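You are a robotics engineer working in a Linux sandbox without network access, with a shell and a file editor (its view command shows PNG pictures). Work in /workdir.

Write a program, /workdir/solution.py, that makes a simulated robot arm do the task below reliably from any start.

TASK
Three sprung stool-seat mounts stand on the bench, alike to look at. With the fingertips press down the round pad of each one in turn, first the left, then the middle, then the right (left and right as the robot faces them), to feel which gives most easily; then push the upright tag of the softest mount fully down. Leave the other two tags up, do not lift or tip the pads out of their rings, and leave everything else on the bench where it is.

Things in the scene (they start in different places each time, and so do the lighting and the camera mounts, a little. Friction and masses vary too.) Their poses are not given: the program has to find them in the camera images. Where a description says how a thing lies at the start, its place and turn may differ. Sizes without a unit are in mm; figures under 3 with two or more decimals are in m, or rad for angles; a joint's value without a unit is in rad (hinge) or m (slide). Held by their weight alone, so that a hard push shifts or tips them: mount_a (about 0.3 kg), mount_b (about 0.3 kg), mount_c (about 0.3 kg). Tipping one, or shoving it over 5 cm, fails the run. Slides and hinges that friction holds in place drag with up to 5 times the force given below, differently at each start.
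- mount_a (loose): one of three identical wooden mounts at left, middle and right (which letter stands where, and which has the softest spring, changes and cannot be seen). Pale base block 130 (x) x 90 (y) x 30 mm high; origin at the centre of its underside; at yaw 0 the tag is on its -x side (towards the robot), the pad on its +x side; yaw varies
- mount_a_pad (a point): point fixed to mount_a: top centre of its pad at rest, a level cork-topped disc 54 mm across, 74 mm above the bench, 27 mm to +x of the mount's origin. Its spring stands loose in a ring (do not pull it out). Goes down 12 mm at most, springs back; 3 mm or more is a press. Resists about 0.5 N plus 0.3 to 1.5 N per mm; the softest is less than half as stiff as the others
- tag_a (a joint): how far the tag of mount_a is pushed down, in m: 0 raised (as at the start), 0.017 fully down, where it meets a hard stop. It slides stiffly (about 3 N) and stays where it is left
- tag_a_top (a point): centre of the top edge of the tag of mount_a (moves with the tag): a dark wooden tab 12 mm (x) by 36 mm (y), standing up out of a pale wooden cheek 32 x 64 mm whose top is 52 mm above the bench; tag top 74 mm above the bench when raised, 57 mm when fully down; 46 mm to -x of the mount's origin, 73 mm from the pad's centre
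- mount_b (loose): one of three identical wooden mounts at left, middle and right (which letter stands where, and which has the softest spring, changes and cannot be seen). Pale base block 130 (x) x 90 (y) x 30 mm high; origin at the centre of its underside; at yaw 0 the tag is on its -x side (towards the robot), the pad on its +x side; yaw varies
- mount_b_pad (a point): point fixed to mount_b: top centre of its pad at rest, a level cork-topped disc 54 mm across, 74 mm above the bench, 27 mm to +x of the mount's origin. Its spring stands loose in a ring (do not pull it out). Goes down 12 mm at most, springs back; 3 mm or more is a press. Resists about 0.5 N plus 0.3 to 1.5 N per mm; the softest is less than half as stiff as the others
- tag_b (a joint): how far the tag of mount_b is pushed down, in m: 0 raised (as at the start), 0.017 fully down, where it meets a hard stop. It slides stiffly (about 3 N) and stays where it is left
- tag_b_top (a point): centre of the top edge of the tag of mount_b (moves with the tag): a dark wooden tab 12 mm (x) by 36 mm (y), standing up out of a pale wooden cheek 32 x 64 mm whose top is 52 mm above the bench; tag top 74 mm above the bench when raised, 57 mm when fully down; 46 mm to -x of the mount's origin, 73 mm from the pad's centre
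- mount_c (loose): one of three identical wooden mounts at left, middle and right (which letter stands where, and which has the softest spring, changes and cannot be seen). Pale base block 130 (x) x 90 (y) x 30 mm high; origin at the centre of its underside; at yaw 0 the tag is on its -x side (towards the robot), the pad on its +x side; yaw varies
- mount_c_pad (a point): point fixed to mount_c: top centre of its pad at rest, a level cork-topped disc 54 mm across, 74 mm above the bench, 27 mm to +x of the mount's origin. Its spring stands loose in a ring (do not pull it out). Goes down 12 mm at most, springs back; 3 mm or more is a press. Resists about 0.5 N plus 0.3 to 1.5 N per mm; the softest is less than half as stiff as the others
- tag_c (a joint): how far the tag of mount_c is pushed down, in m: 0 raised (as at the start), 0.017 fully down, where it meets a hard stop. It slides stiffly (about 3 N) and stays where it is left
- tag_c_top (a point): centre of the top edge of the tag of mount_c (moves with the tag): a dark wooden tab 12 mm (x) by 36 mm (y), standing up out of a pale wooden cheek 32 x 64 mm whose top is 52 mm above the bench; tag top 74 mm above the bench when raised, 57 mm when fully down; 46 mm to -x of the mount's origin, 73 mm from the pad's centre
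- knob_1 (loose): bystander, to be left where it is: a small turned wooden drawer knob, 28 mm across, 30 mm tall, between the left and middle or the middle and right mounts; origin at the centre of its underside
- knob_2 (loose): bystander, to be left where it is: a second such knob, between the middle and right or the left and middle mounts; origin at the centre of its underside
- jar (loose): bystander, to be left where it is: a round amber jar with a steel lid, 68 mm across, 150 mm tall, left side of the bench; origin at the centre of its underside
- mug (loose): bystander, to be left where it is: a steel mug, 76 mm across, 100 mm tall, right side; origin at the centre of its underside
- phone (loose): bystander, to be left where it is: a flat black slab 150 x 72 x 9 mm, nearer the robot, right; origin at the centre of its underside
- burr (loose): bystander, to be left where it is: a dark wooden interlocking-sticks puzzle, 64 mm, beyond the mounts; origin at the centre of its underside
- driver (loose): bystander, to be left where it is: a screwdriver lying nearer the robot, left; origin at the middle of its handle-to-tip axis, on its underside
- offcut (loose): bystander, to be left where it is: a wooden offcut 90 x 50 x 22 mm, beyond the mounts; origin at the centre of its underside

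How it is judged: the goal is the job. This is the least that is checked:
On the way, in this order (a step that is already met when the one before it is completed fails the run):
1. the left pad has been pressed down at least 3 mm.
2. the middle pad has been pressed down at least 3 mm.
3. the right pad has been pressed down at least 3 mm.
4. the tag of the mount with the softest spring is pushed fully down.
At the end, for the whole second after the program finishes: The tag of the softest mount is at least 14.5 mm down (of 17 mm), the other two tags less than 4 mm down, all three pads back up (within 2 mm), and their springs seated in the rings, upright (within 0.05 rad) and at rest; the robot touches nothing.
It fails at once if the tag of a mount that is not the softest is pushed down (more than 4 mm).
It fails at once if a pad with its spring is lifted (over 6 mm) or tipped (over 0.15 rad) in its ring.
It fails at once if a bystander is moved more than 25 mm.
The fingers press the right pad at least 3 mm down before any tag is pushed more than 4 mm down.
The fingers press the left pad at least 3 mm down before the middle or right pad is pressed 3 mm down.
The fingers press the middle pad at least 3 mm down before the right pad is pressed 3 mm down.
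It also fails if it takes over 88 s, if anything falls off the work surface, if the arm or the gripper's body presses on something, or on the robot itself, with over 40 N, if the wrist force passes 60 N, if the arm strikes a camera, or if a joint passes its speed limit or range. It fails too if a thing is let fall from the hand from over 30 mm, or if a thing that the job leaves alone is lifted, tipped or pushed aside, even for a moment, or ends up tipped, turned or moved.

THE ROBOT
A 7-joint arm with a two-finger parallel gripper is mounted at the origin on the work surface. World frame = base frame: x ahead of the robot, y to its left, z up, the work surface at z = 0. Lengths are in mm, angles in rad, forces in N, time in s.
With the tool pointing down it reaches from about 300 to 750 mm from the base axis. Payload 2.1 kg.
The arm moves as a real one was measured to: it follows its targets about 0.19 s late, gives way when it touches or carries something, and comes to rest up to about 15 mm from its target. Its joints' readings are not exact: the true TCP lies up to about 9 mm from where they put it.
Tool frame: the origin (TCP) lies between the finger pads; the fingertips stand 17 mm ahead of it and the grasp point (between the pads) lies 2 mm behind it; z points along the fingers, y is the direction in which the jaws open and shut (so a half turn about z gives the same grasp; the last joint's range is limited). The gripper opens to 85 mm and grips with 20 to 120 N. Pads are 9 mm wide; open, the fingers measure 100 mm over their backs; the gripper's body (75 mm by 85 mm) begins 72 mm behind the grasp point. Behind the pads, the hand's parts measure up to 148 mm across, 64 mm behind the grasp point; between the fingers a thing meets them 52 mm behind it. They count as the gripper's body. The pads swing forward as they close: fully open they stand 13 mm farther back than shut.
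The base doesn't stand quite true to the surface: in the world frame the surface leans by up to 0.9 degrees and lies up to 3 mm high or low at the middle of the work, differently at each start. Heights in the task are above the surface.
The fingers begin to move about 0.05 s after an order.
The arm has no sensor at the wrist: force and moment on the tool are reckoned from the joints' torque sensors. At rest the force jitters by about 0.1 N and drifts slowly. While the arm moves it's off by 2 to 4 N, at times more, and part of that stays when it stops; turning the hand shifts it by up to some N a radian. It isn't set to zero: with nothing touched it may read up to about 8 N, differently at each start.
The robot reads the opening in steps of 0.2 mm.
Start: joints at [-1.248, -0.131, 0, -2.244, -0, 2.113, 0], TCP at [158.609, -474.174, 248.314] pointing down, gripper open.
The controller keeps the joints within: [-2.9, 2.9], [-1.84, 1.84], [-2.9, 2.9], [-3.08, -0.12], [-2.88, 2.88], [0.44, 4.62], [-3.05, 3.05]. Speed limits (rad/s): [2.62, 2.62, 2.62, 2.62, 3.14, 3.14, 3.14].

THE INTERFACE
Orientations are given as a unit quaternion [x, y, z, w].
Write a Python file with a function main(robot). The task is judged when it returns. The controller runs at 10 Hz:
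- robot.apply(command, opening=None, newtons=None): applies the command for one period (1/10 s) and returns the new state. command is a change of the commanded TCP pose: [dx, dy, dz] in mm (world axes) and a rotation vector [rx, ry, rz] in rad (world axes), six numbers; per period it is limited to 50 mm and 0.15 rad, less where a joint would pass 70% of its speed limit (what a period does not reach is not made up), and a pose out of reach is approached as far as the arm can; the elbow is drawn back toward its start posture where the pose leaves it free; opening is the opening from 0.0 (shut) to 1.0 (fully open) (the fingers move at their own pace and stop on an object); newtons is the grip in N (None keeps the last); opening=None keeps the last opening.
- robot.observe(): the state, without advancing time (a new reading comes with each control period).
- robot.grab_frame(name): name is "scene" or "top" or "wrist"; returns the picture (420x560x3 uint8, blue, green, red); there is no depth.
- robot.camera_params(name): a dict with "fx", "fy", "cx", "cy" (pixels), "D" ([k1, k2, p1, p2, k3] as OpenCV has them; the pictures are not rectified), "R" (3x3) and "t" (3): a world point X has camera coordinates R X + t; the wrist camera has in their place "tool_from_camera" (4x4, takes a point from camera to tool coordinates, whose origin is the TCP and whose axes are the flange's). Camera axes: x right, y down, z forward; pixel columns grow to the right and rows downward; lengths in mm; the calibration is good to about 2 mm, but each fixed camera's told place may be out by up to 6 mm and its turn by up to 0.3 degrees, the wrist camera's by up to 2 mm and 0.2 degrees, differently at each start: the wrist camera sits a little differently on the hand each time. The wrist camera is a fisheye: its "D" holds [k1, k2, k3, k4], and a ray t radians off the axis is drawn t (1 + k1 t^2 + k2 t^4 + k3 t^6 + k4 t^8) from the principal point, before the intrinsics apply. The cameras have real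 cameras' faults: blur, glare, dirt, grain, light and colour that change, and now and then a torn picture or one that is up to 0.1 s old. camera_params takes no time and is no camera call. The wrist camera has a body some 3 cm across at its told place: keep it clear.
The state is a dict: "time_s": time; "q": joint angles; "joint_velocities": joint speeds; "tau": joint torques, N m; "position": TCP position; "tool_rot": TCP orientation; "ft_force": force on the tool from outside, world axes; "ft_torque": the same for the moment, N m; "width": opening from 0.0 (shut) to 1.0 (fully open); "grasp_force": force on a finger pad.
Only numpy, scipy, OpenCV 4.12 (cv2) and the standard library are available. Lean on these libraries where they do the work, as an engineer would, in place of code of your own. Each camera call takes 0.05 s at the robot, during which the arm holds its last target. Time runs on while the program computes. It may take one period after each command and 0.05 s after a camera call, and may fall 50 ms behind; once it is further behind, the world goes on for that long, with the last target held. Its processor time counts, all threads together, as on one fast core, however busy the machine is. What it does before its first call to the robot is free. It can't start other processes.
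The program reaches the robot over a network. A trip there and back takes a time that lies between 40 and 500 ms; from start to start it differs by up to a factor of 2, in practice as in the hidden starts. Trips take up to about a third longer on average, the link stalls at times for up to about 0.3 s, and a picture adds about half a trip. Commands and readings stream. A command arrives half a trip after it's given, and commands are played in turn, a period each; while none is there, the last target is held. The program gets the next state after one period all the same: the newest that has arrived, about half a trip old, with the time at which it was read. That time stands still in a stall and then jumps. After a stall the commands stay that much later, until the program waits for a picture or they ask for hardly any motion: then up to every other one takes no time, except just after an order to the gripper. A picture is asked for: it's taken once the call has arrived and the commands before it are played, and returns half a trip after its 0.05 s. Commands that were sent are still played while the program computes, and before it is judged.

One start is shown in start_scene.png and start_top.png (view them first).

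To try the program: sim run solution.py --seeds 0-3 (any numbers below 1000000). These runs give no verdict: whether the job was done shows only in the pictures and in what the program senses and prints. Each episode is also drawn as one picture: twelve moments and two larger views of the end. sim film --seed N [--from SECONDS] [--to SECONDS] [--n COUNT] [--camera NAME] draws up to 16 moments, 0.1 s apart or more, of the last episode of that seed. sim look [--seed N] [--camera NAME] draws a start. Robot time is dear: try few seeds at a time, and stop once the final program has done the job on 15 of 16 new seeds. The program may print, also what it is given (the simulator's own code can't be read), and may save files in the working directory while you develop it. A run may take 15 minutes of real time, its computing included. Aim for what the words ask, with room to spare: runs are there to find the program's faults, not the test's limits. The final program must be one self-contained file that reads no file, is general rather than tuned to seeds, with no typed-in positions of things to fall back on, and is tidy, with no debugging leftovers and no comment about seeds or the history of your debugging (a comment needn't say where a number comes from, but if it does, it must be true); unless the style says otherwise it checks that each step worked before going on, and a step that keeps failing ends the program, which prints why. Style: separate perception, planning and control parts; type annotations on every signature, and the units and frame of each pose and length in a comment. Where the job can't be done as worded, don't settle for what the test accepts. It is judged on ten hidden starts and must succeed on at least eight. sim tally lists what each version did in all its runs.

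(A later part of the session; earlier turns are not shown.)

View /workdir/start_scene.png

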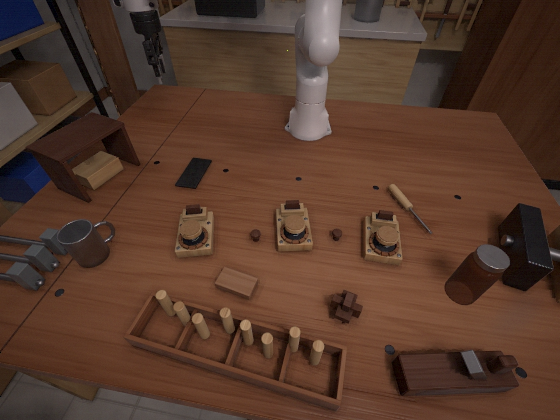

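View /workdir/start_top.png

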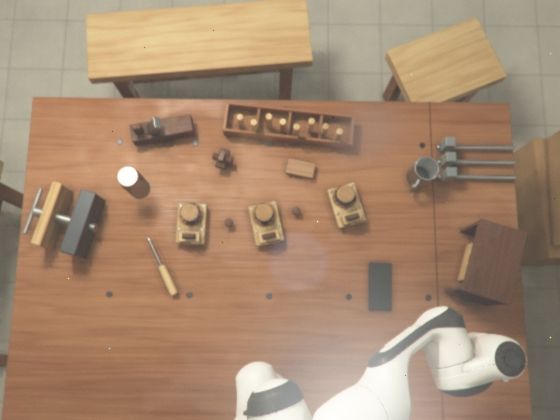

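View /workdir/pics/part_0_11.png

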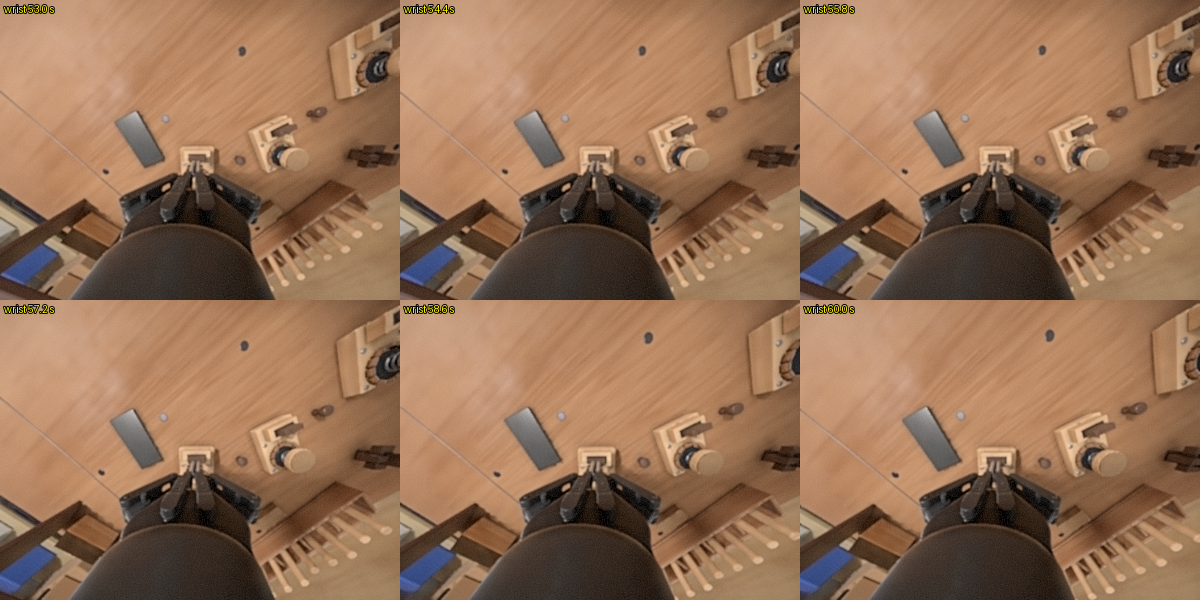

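```bash
cd /workdir; sim run solution.py --seeds 1000-1007 | tee d/f1.txt | sed 's/peaks (.*limit)//'
```

```text
seed 1000: ran (60.58 s, 1.93 s of it while the program computed)
  : {'wrist_N': 21.93, 'joint_speed': 0.37}
  printed:
    left pad: 10.8 mm down, 0.84 N/mm, scatter 0.35 N
    middle pad: 7.9 mm down, 1.24 N/mm, scatter 0.30 N
    right pad: 12.0 mm down, 0.36 N/mm, scatter 0.21 N
    tag: pushed 18.2 mm, stop felt, seen about 17 mm down
    Done: the right mount is the softest and its tag is down.
seed 1001: ran (67.84 s, 1.86 s of it while the program computed)
  : {'wrist_N': 22.14, 'joint_speed': 0.45}
  printed:
    left pad: 12.0 mm down, 0.42 N/mm, scatter 0.19 N
    middle pad: 7.1 mm down, 1.31 N/mm, scatter 0.31 N
    right pad: 10.4 mm down, 0.83 N/mm, scatter 0.25 N
    tag: pushed 16.7 mm, stop felt, seen about 13 mm down
    Done: the left mount is the softest and its tag is down.
seed 1002: ran (63.85 s, 1.88 s of it while the program computed)
  : {'wrist_N': 19.8, 'joint_speed': 0.33}
  printed:
    left pad: 8.8 mm down, 1.19 N/mm, scatter 0.27 N
    middle pad: 11.8 mm down, 0.48 N/mm, scatter 0.28 N
    right pad: 12.0 mm down, 0.75 N/mm, scatter 0.47 N
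    tag: pushed 17.3 mm, stop felt, seen about 17 mm down
    Done: the middle mount is the softest and its tag is down.
seed 1003: ran (65.78 s, 1.78 s of it while the program computed)
  : {'wrist_N': 15.48, 'joint_speed': 0.25}
  printed:
    left pad: 12.0 mm down, 0.32 N/mm, scatter 0.36 N
    middle pad: 12.0 mm down, 0.83 N/mm, scatter 0.26 N
    right pad: 9.0 mm down, 1.21 N/mm, scatter 0.37 N
    tag: pushed 17.4 mm, stop felt, seen about 17 mm down
    Done: the left mount is the softest and its tag is down.
seed 1004: ran (60.38 s, 1.72 s of it while the program computed)
  : {'wrist_N': 23.73, 'joint_speed': 0.26}
  printed:
    left pad: 10.6 mm down, 0.81 N/mm, scatter 0.16 N
    middle pad: 6.9 mm down, 1.29 N/mm, scatter 0.21 N
    right pad: 12.0 mm down, 0.39 N/mm, scatter 0.10 N
    tag: pushed 18.1 mm, stop felt, seen about 17 mm down
    Done: the right mount is the softest and its tag is down.
seed 1005: ran (68.23 s, 1.8 s of it while the program computed)
  : {'wrist_N': 21.74, 'joint_speed': 0.43}
  printed:
    left pad: 12.0 mm down, 0.48 N/mm, scatter 0.40 N
    middle pad: 12.0 mm down, 0.79 N/mm, scatter 0.25 N
    right pad: 7.1 mm down, 1.26 N/mm, scatter 0.20 N
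    tag: pushed 17.4 mm, stop felt, seen about 13 mm down
    Done: the left mount is the softest and its tag is down.
seed 1006: ran (57.34 s, 1.68 s of it while the program computed)
  : {'wrist_N': 17.48, 'joint_speed': 0.26}
  printed:
    left pad: 8.3 mm down, 1.26 N/mm, scatter 0.42 N
    middle pad: 12.0 mm down, 0.44 N/mm, scatter 0.21 N
    right pad: 11.5 mm down, 0.81 N/mm, scatter 0.32 N
    tag: pushed 18.0 mm, stop felt, seen about 13 mm down
    Done: the middle mount is the softest and its tag is down.
seed 1007: ran (59.72 s, 1.77 s of it while the program computed)
  : {'wrist_N': 12.72, 'joint_speed': 0.39}
  printed:
    left pad: 7.8 mm down, 1.27 N/mm, scatter 0.55 N
    middle pad: 10.6 mm down, 0.84 N/mm, scatter 0.29 N
    right pad: 12.0 mm down, 0.42 N/mm, scatter 0.19 N
    tag: pushed 18.0 mm, stop felt, seen about 17 mm down
    Done: the right mount is the softest and its tag is down.
seed 1000 drawn, picture: /workdir/pics/film_30_1000.png
seed 1001 drawn, picture: /workdir/pics/film_30_1001.png
seed 1002 drawn, picture: /workdir/pics/film_30_1002.png
seed 1003 drawn, picture: /workdir/pics/film_30_1003.png
seed 1004 drawn, picture: /workdir/pics/film_30_1004.png
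seed 1005 drawn, picture: /workdir/pics/film_30_1005.png
seed 1006 drawn, picture: /workdir/pics/film_30_1006.png
seed 1007 drawn, picture: /workdir/pics/film_30_1007.png
8 run
```

```bash
cd /workdir; sim run solution.py --seeds 1008-1015 | tee d/f2.txt | sed 's/peaks (.*limit)//' | grep -v drawn; sim tally | tail -8; python3 -c "
import cv2,glob,numpy as np
for b in (0,1):
    a=[cv2.resize(cv2.imread(glob.glob(f'pics/film_*_{s}.png')[0])[675:1025],None,fx=.83,fy=.83,interpolation=cv2.INTER_AREA) for s in range(1000+8*b,1008+8*b)]
    cv2.imwrite(f'd/end{b}.png',np.vstack([np.hstack(a[i:i+2]) for i in (0,2,4,6)]))"
```

View /workdir/d/end0.png

View /workdir/d/end1.png

```text
seed 1008: ran (60.03 s, 1.74 s of it while the program computed)
  : {'wrist_N': 16.58, 'joint_speed': 0.31}
  printed:
    left pad: 10.9 mm down, 0.91 N/mm, scatter 0.22 N
    middle pad: 7.5 mm down, 1.29 N/mm, scatter 0.17 N
    right pad: 12.0 mm down, 0.37 N/mm, scatter 0.14 N
    tag: pushed 17.6 mm, stop felt, seen about 13 mm down
    Done: the right mount is the softest and its tag is down.
seed 1009: ran (60.24 s, 1.87 s of it while the program computed)
  : {'wrist_N': 18.41, 'joint_speed': 0.38}
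  printed:
    left pad: 11.7 mm down, 0.85 N/mm, scatter 0.33 N
    middle pad: 11.8 mm down, 0.33 N/mm, scatter 0.26 N
    right pad: 8.3 mm down, 1.19 N/mm, scatter 0.17 N
    tag: pushed 17.1 mm, stop felt, seen about 13 mm down
    Done: the middle mount is the softest and its tag is down.
seed 1010: ran (61.39 s, 1.77 s of it while the program computed)
  : {'wrist_N': 21.16, 'joint_speed': 0.38}
  printed:
    left pad: 8.1 mm down, 1.26 N/mm, scatter 0.26 N
    middle pad: 10.5 mm down, 0.90 N/mm, scatter 0.34 N
    right pad: 12.0 mm down, 0.36 N/mm, scatter 0.09 N
    tag: pushed 17.7 mm, stop felt, seen about 17 mm down
    Done: the right mount is the softest and its tag is down.
seed 1011: ran (60.19 s, 1.65 s of it while the program computed)
  : {'wrist_N': 14.9, 'joint_speed': 0.37}
  printed:
    left pad: 7.1 mm down, 1.28 N/mm, scatter 0.28 N
    middle pad: 12.0 mm down, 0.34 N/mm, scatter 0.13 N
    right pad: 12.0 mm down, 0.76 N/mm, scatter 0.32 N
    tag: pushed 17.2 mm, stop felt, seen about 13 mm down
    Done: the middle mount is the softest and its tag is down.
seed 1012: ran (62.43 s, 1.83 s of it while the program computed)
  : {'wrist_N': 24.22, 'joint_speed': 0.45}
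  printed:
    left pad: 6.8 mm down, 1.26 N/mm, scatter 0.18 N
    middle pad: 12.0 mm down, 0.43 N/mm, scatter 0.27 N
    right pad: 11.2 mm down, 0.82 N/mm, scatter 0.14 N
    tag: pushed 18.0 mm, stop felt, seen about 13 mm down
    Done: the middle mount is the softest and its tag is down.
seed 1013: ran (61.77 s, 1.92 s of it while the program computed)
  : {'wrist_N': 21.88, 'joint_speed': 0.29}
  printed:
    left pad: 11.0 mm down, 0.85 N/mm, scatter 0.23 N
    middle pad: 11.8 mm down, 0.38 N/mm, scatter 0.18 N
    right pad: 8.2 mm down, 1.18 N/mm, scatter 0.39 N
    tag: pushed 16.4 mm, stop felt, seen about 17 mm down
    Done: the middle mount is the softest and its tag is down.
seed 1014: ran (65.18 s, 1.88 s of it while the program computed)
  : {'wrist_N': 19.2, 'joint_speed': 0.25}
  printed:
    left pad: 12.0 mm down, 0.42 N/mm, scatter 0.36 N
    middle pad: 11.6 mm down, 0.77 N/mm, scatter 0.16 N
    right pad: 7.6 mm down, 1.20 N/mm, scatter 0.21 N
    tag: pushed 17.4 mm, stop felt, seen about 13 mm down
    Done: the left mount is the softest and its tag is down.
seed 1015: ran (63.45 s, 1.87 s of it while the program computed)
  : {'wrist_N': 18.82, 'joint_speed': 0.26}
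  printed:
    left pad: 10.2 mm down, 0.84 N/mm, scatter 0.13 N
    middle pad: 12.0 mm down, 0.43 N/mm, scatter 0.33 N
    right pad: 7.6 mm down, 1.27 N/mm, scatter 0.21 N
    tag: pushed 18.2 mm, stop felt, seen about 17 mm down
    Done: the middle mount is the softest and its tag is down.
8 run
version 1, e0.py: 1 runs, on seeds 0; peak wrist force 0 N, highest fall 0 mm, largest shift of a thing to be left alone 0 mm
version 2, e1.py: 1 runs, on seeds 0; peak wrist force 18 N, highest fall 0 mm, largest shift of a thing to be left alone 0 mm
version 3, e2.py: 12 runs, on seeds 0-11; peak wrist force 0 N, highest fall 0 mm, largest shift of a thing to be left alone 0 mm
version 4, dbg.py: 3 runs, on seeds 0-2; peak wrist force 18 N, highest fall 0 mm, largest shift of a thing to be left alone 0 mm
version 5, dbg.py: 5 runs, on seeds 7-11; peak wrist force 22 N, highest fall 0 mm, largest shift of a thing to be left alone 0 mm
version 6, solution.py as it stands: 16 runs, on seeds 1000-1015; peak wrist force 24 N, highest fall 0 mm, largest shift of a thing to be left alone 0 mm
```

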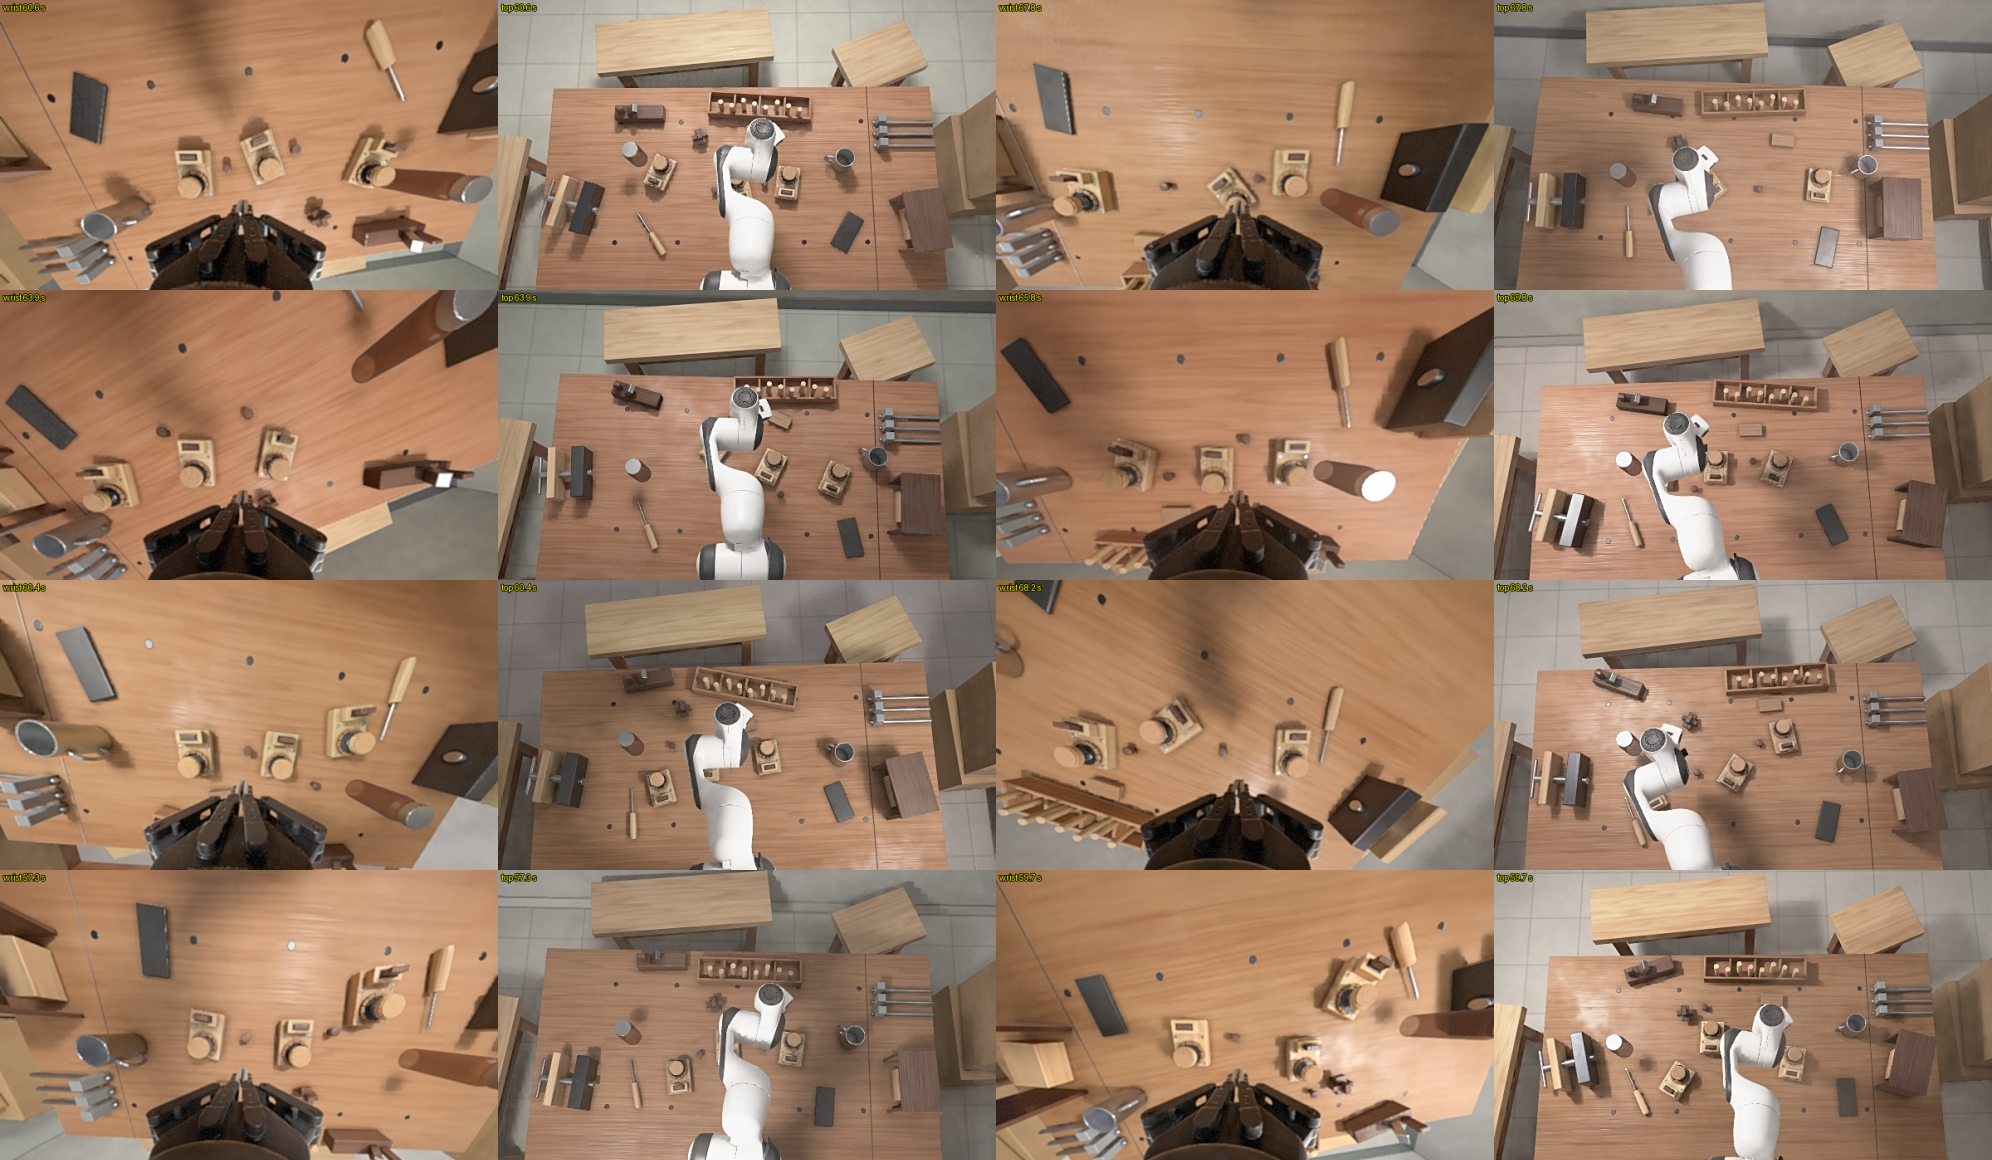

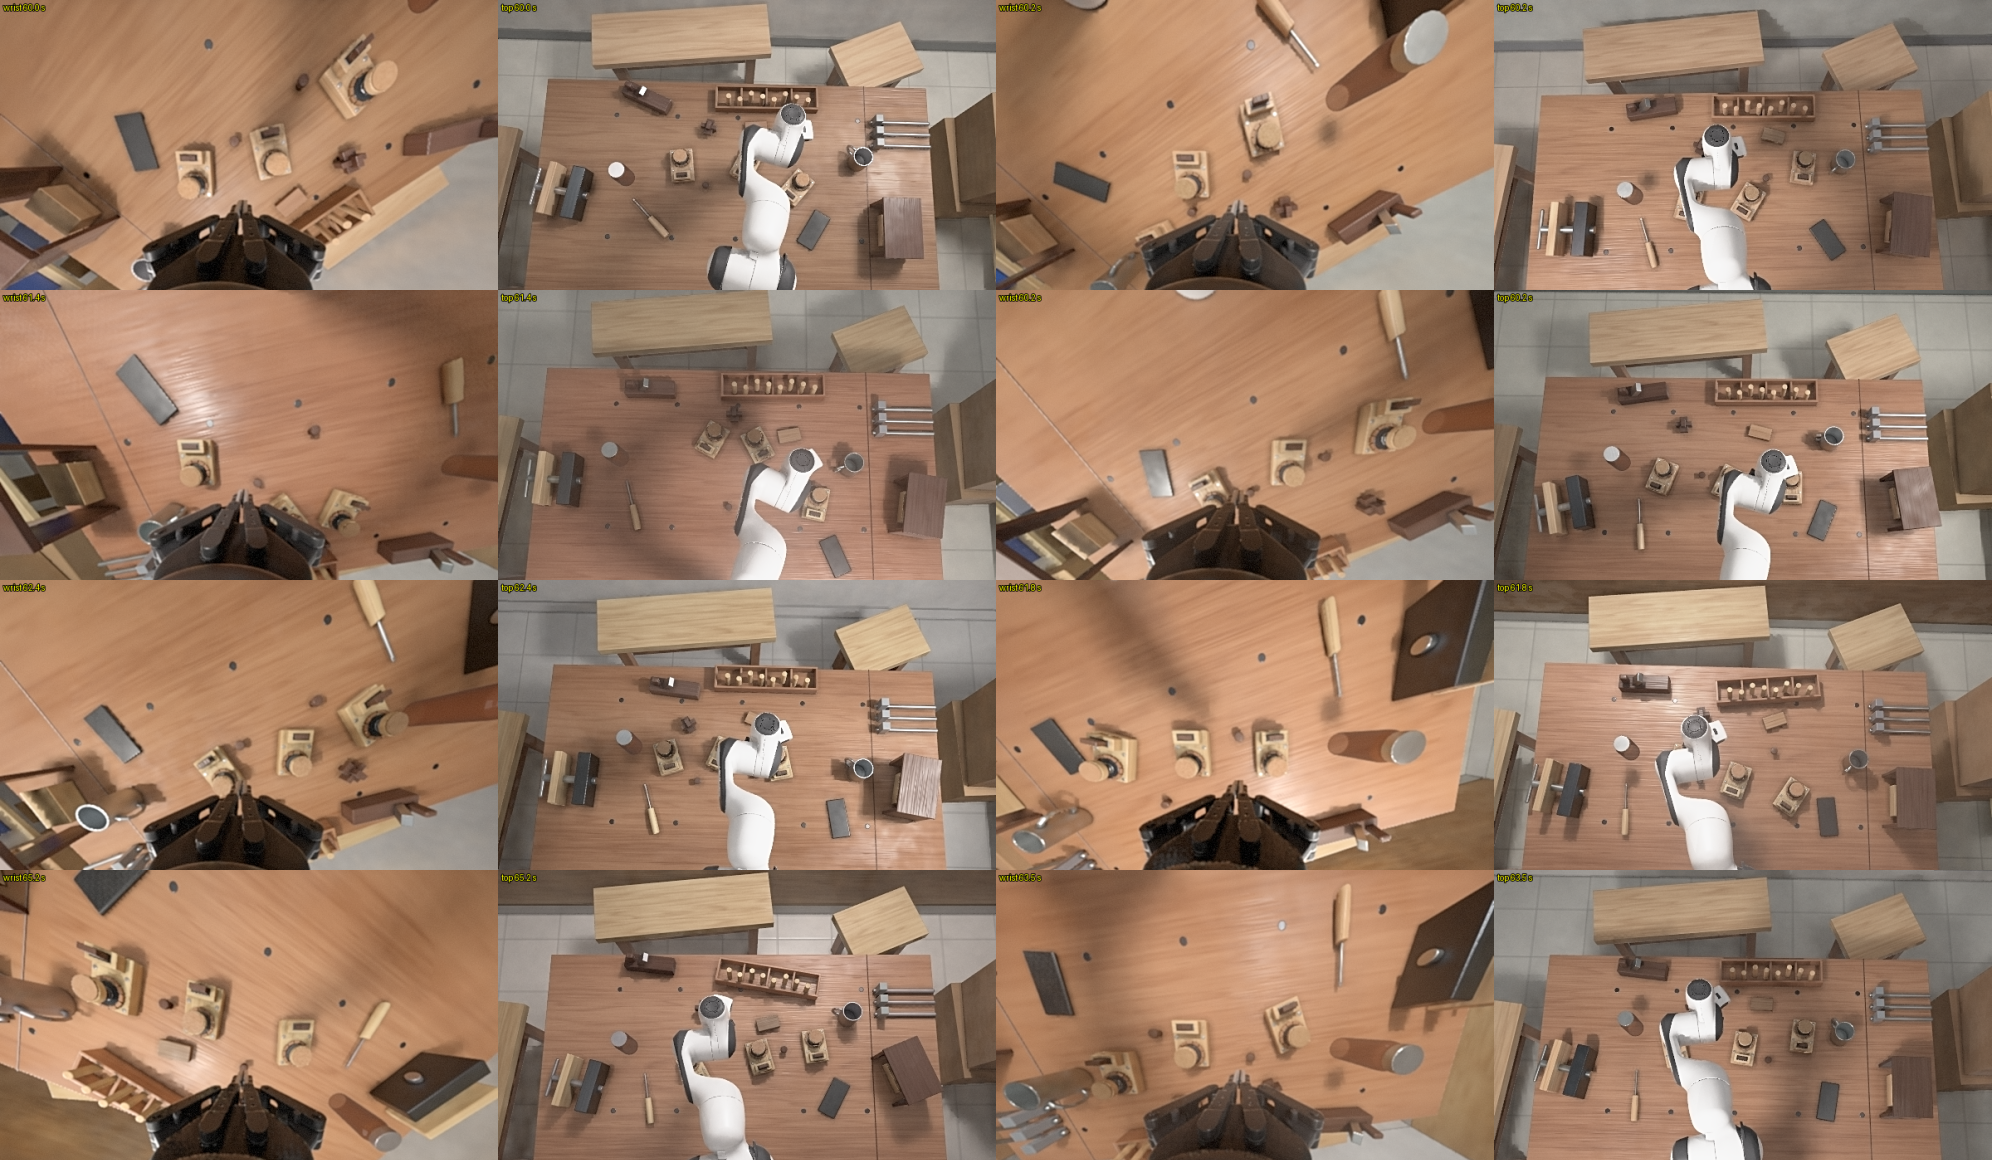

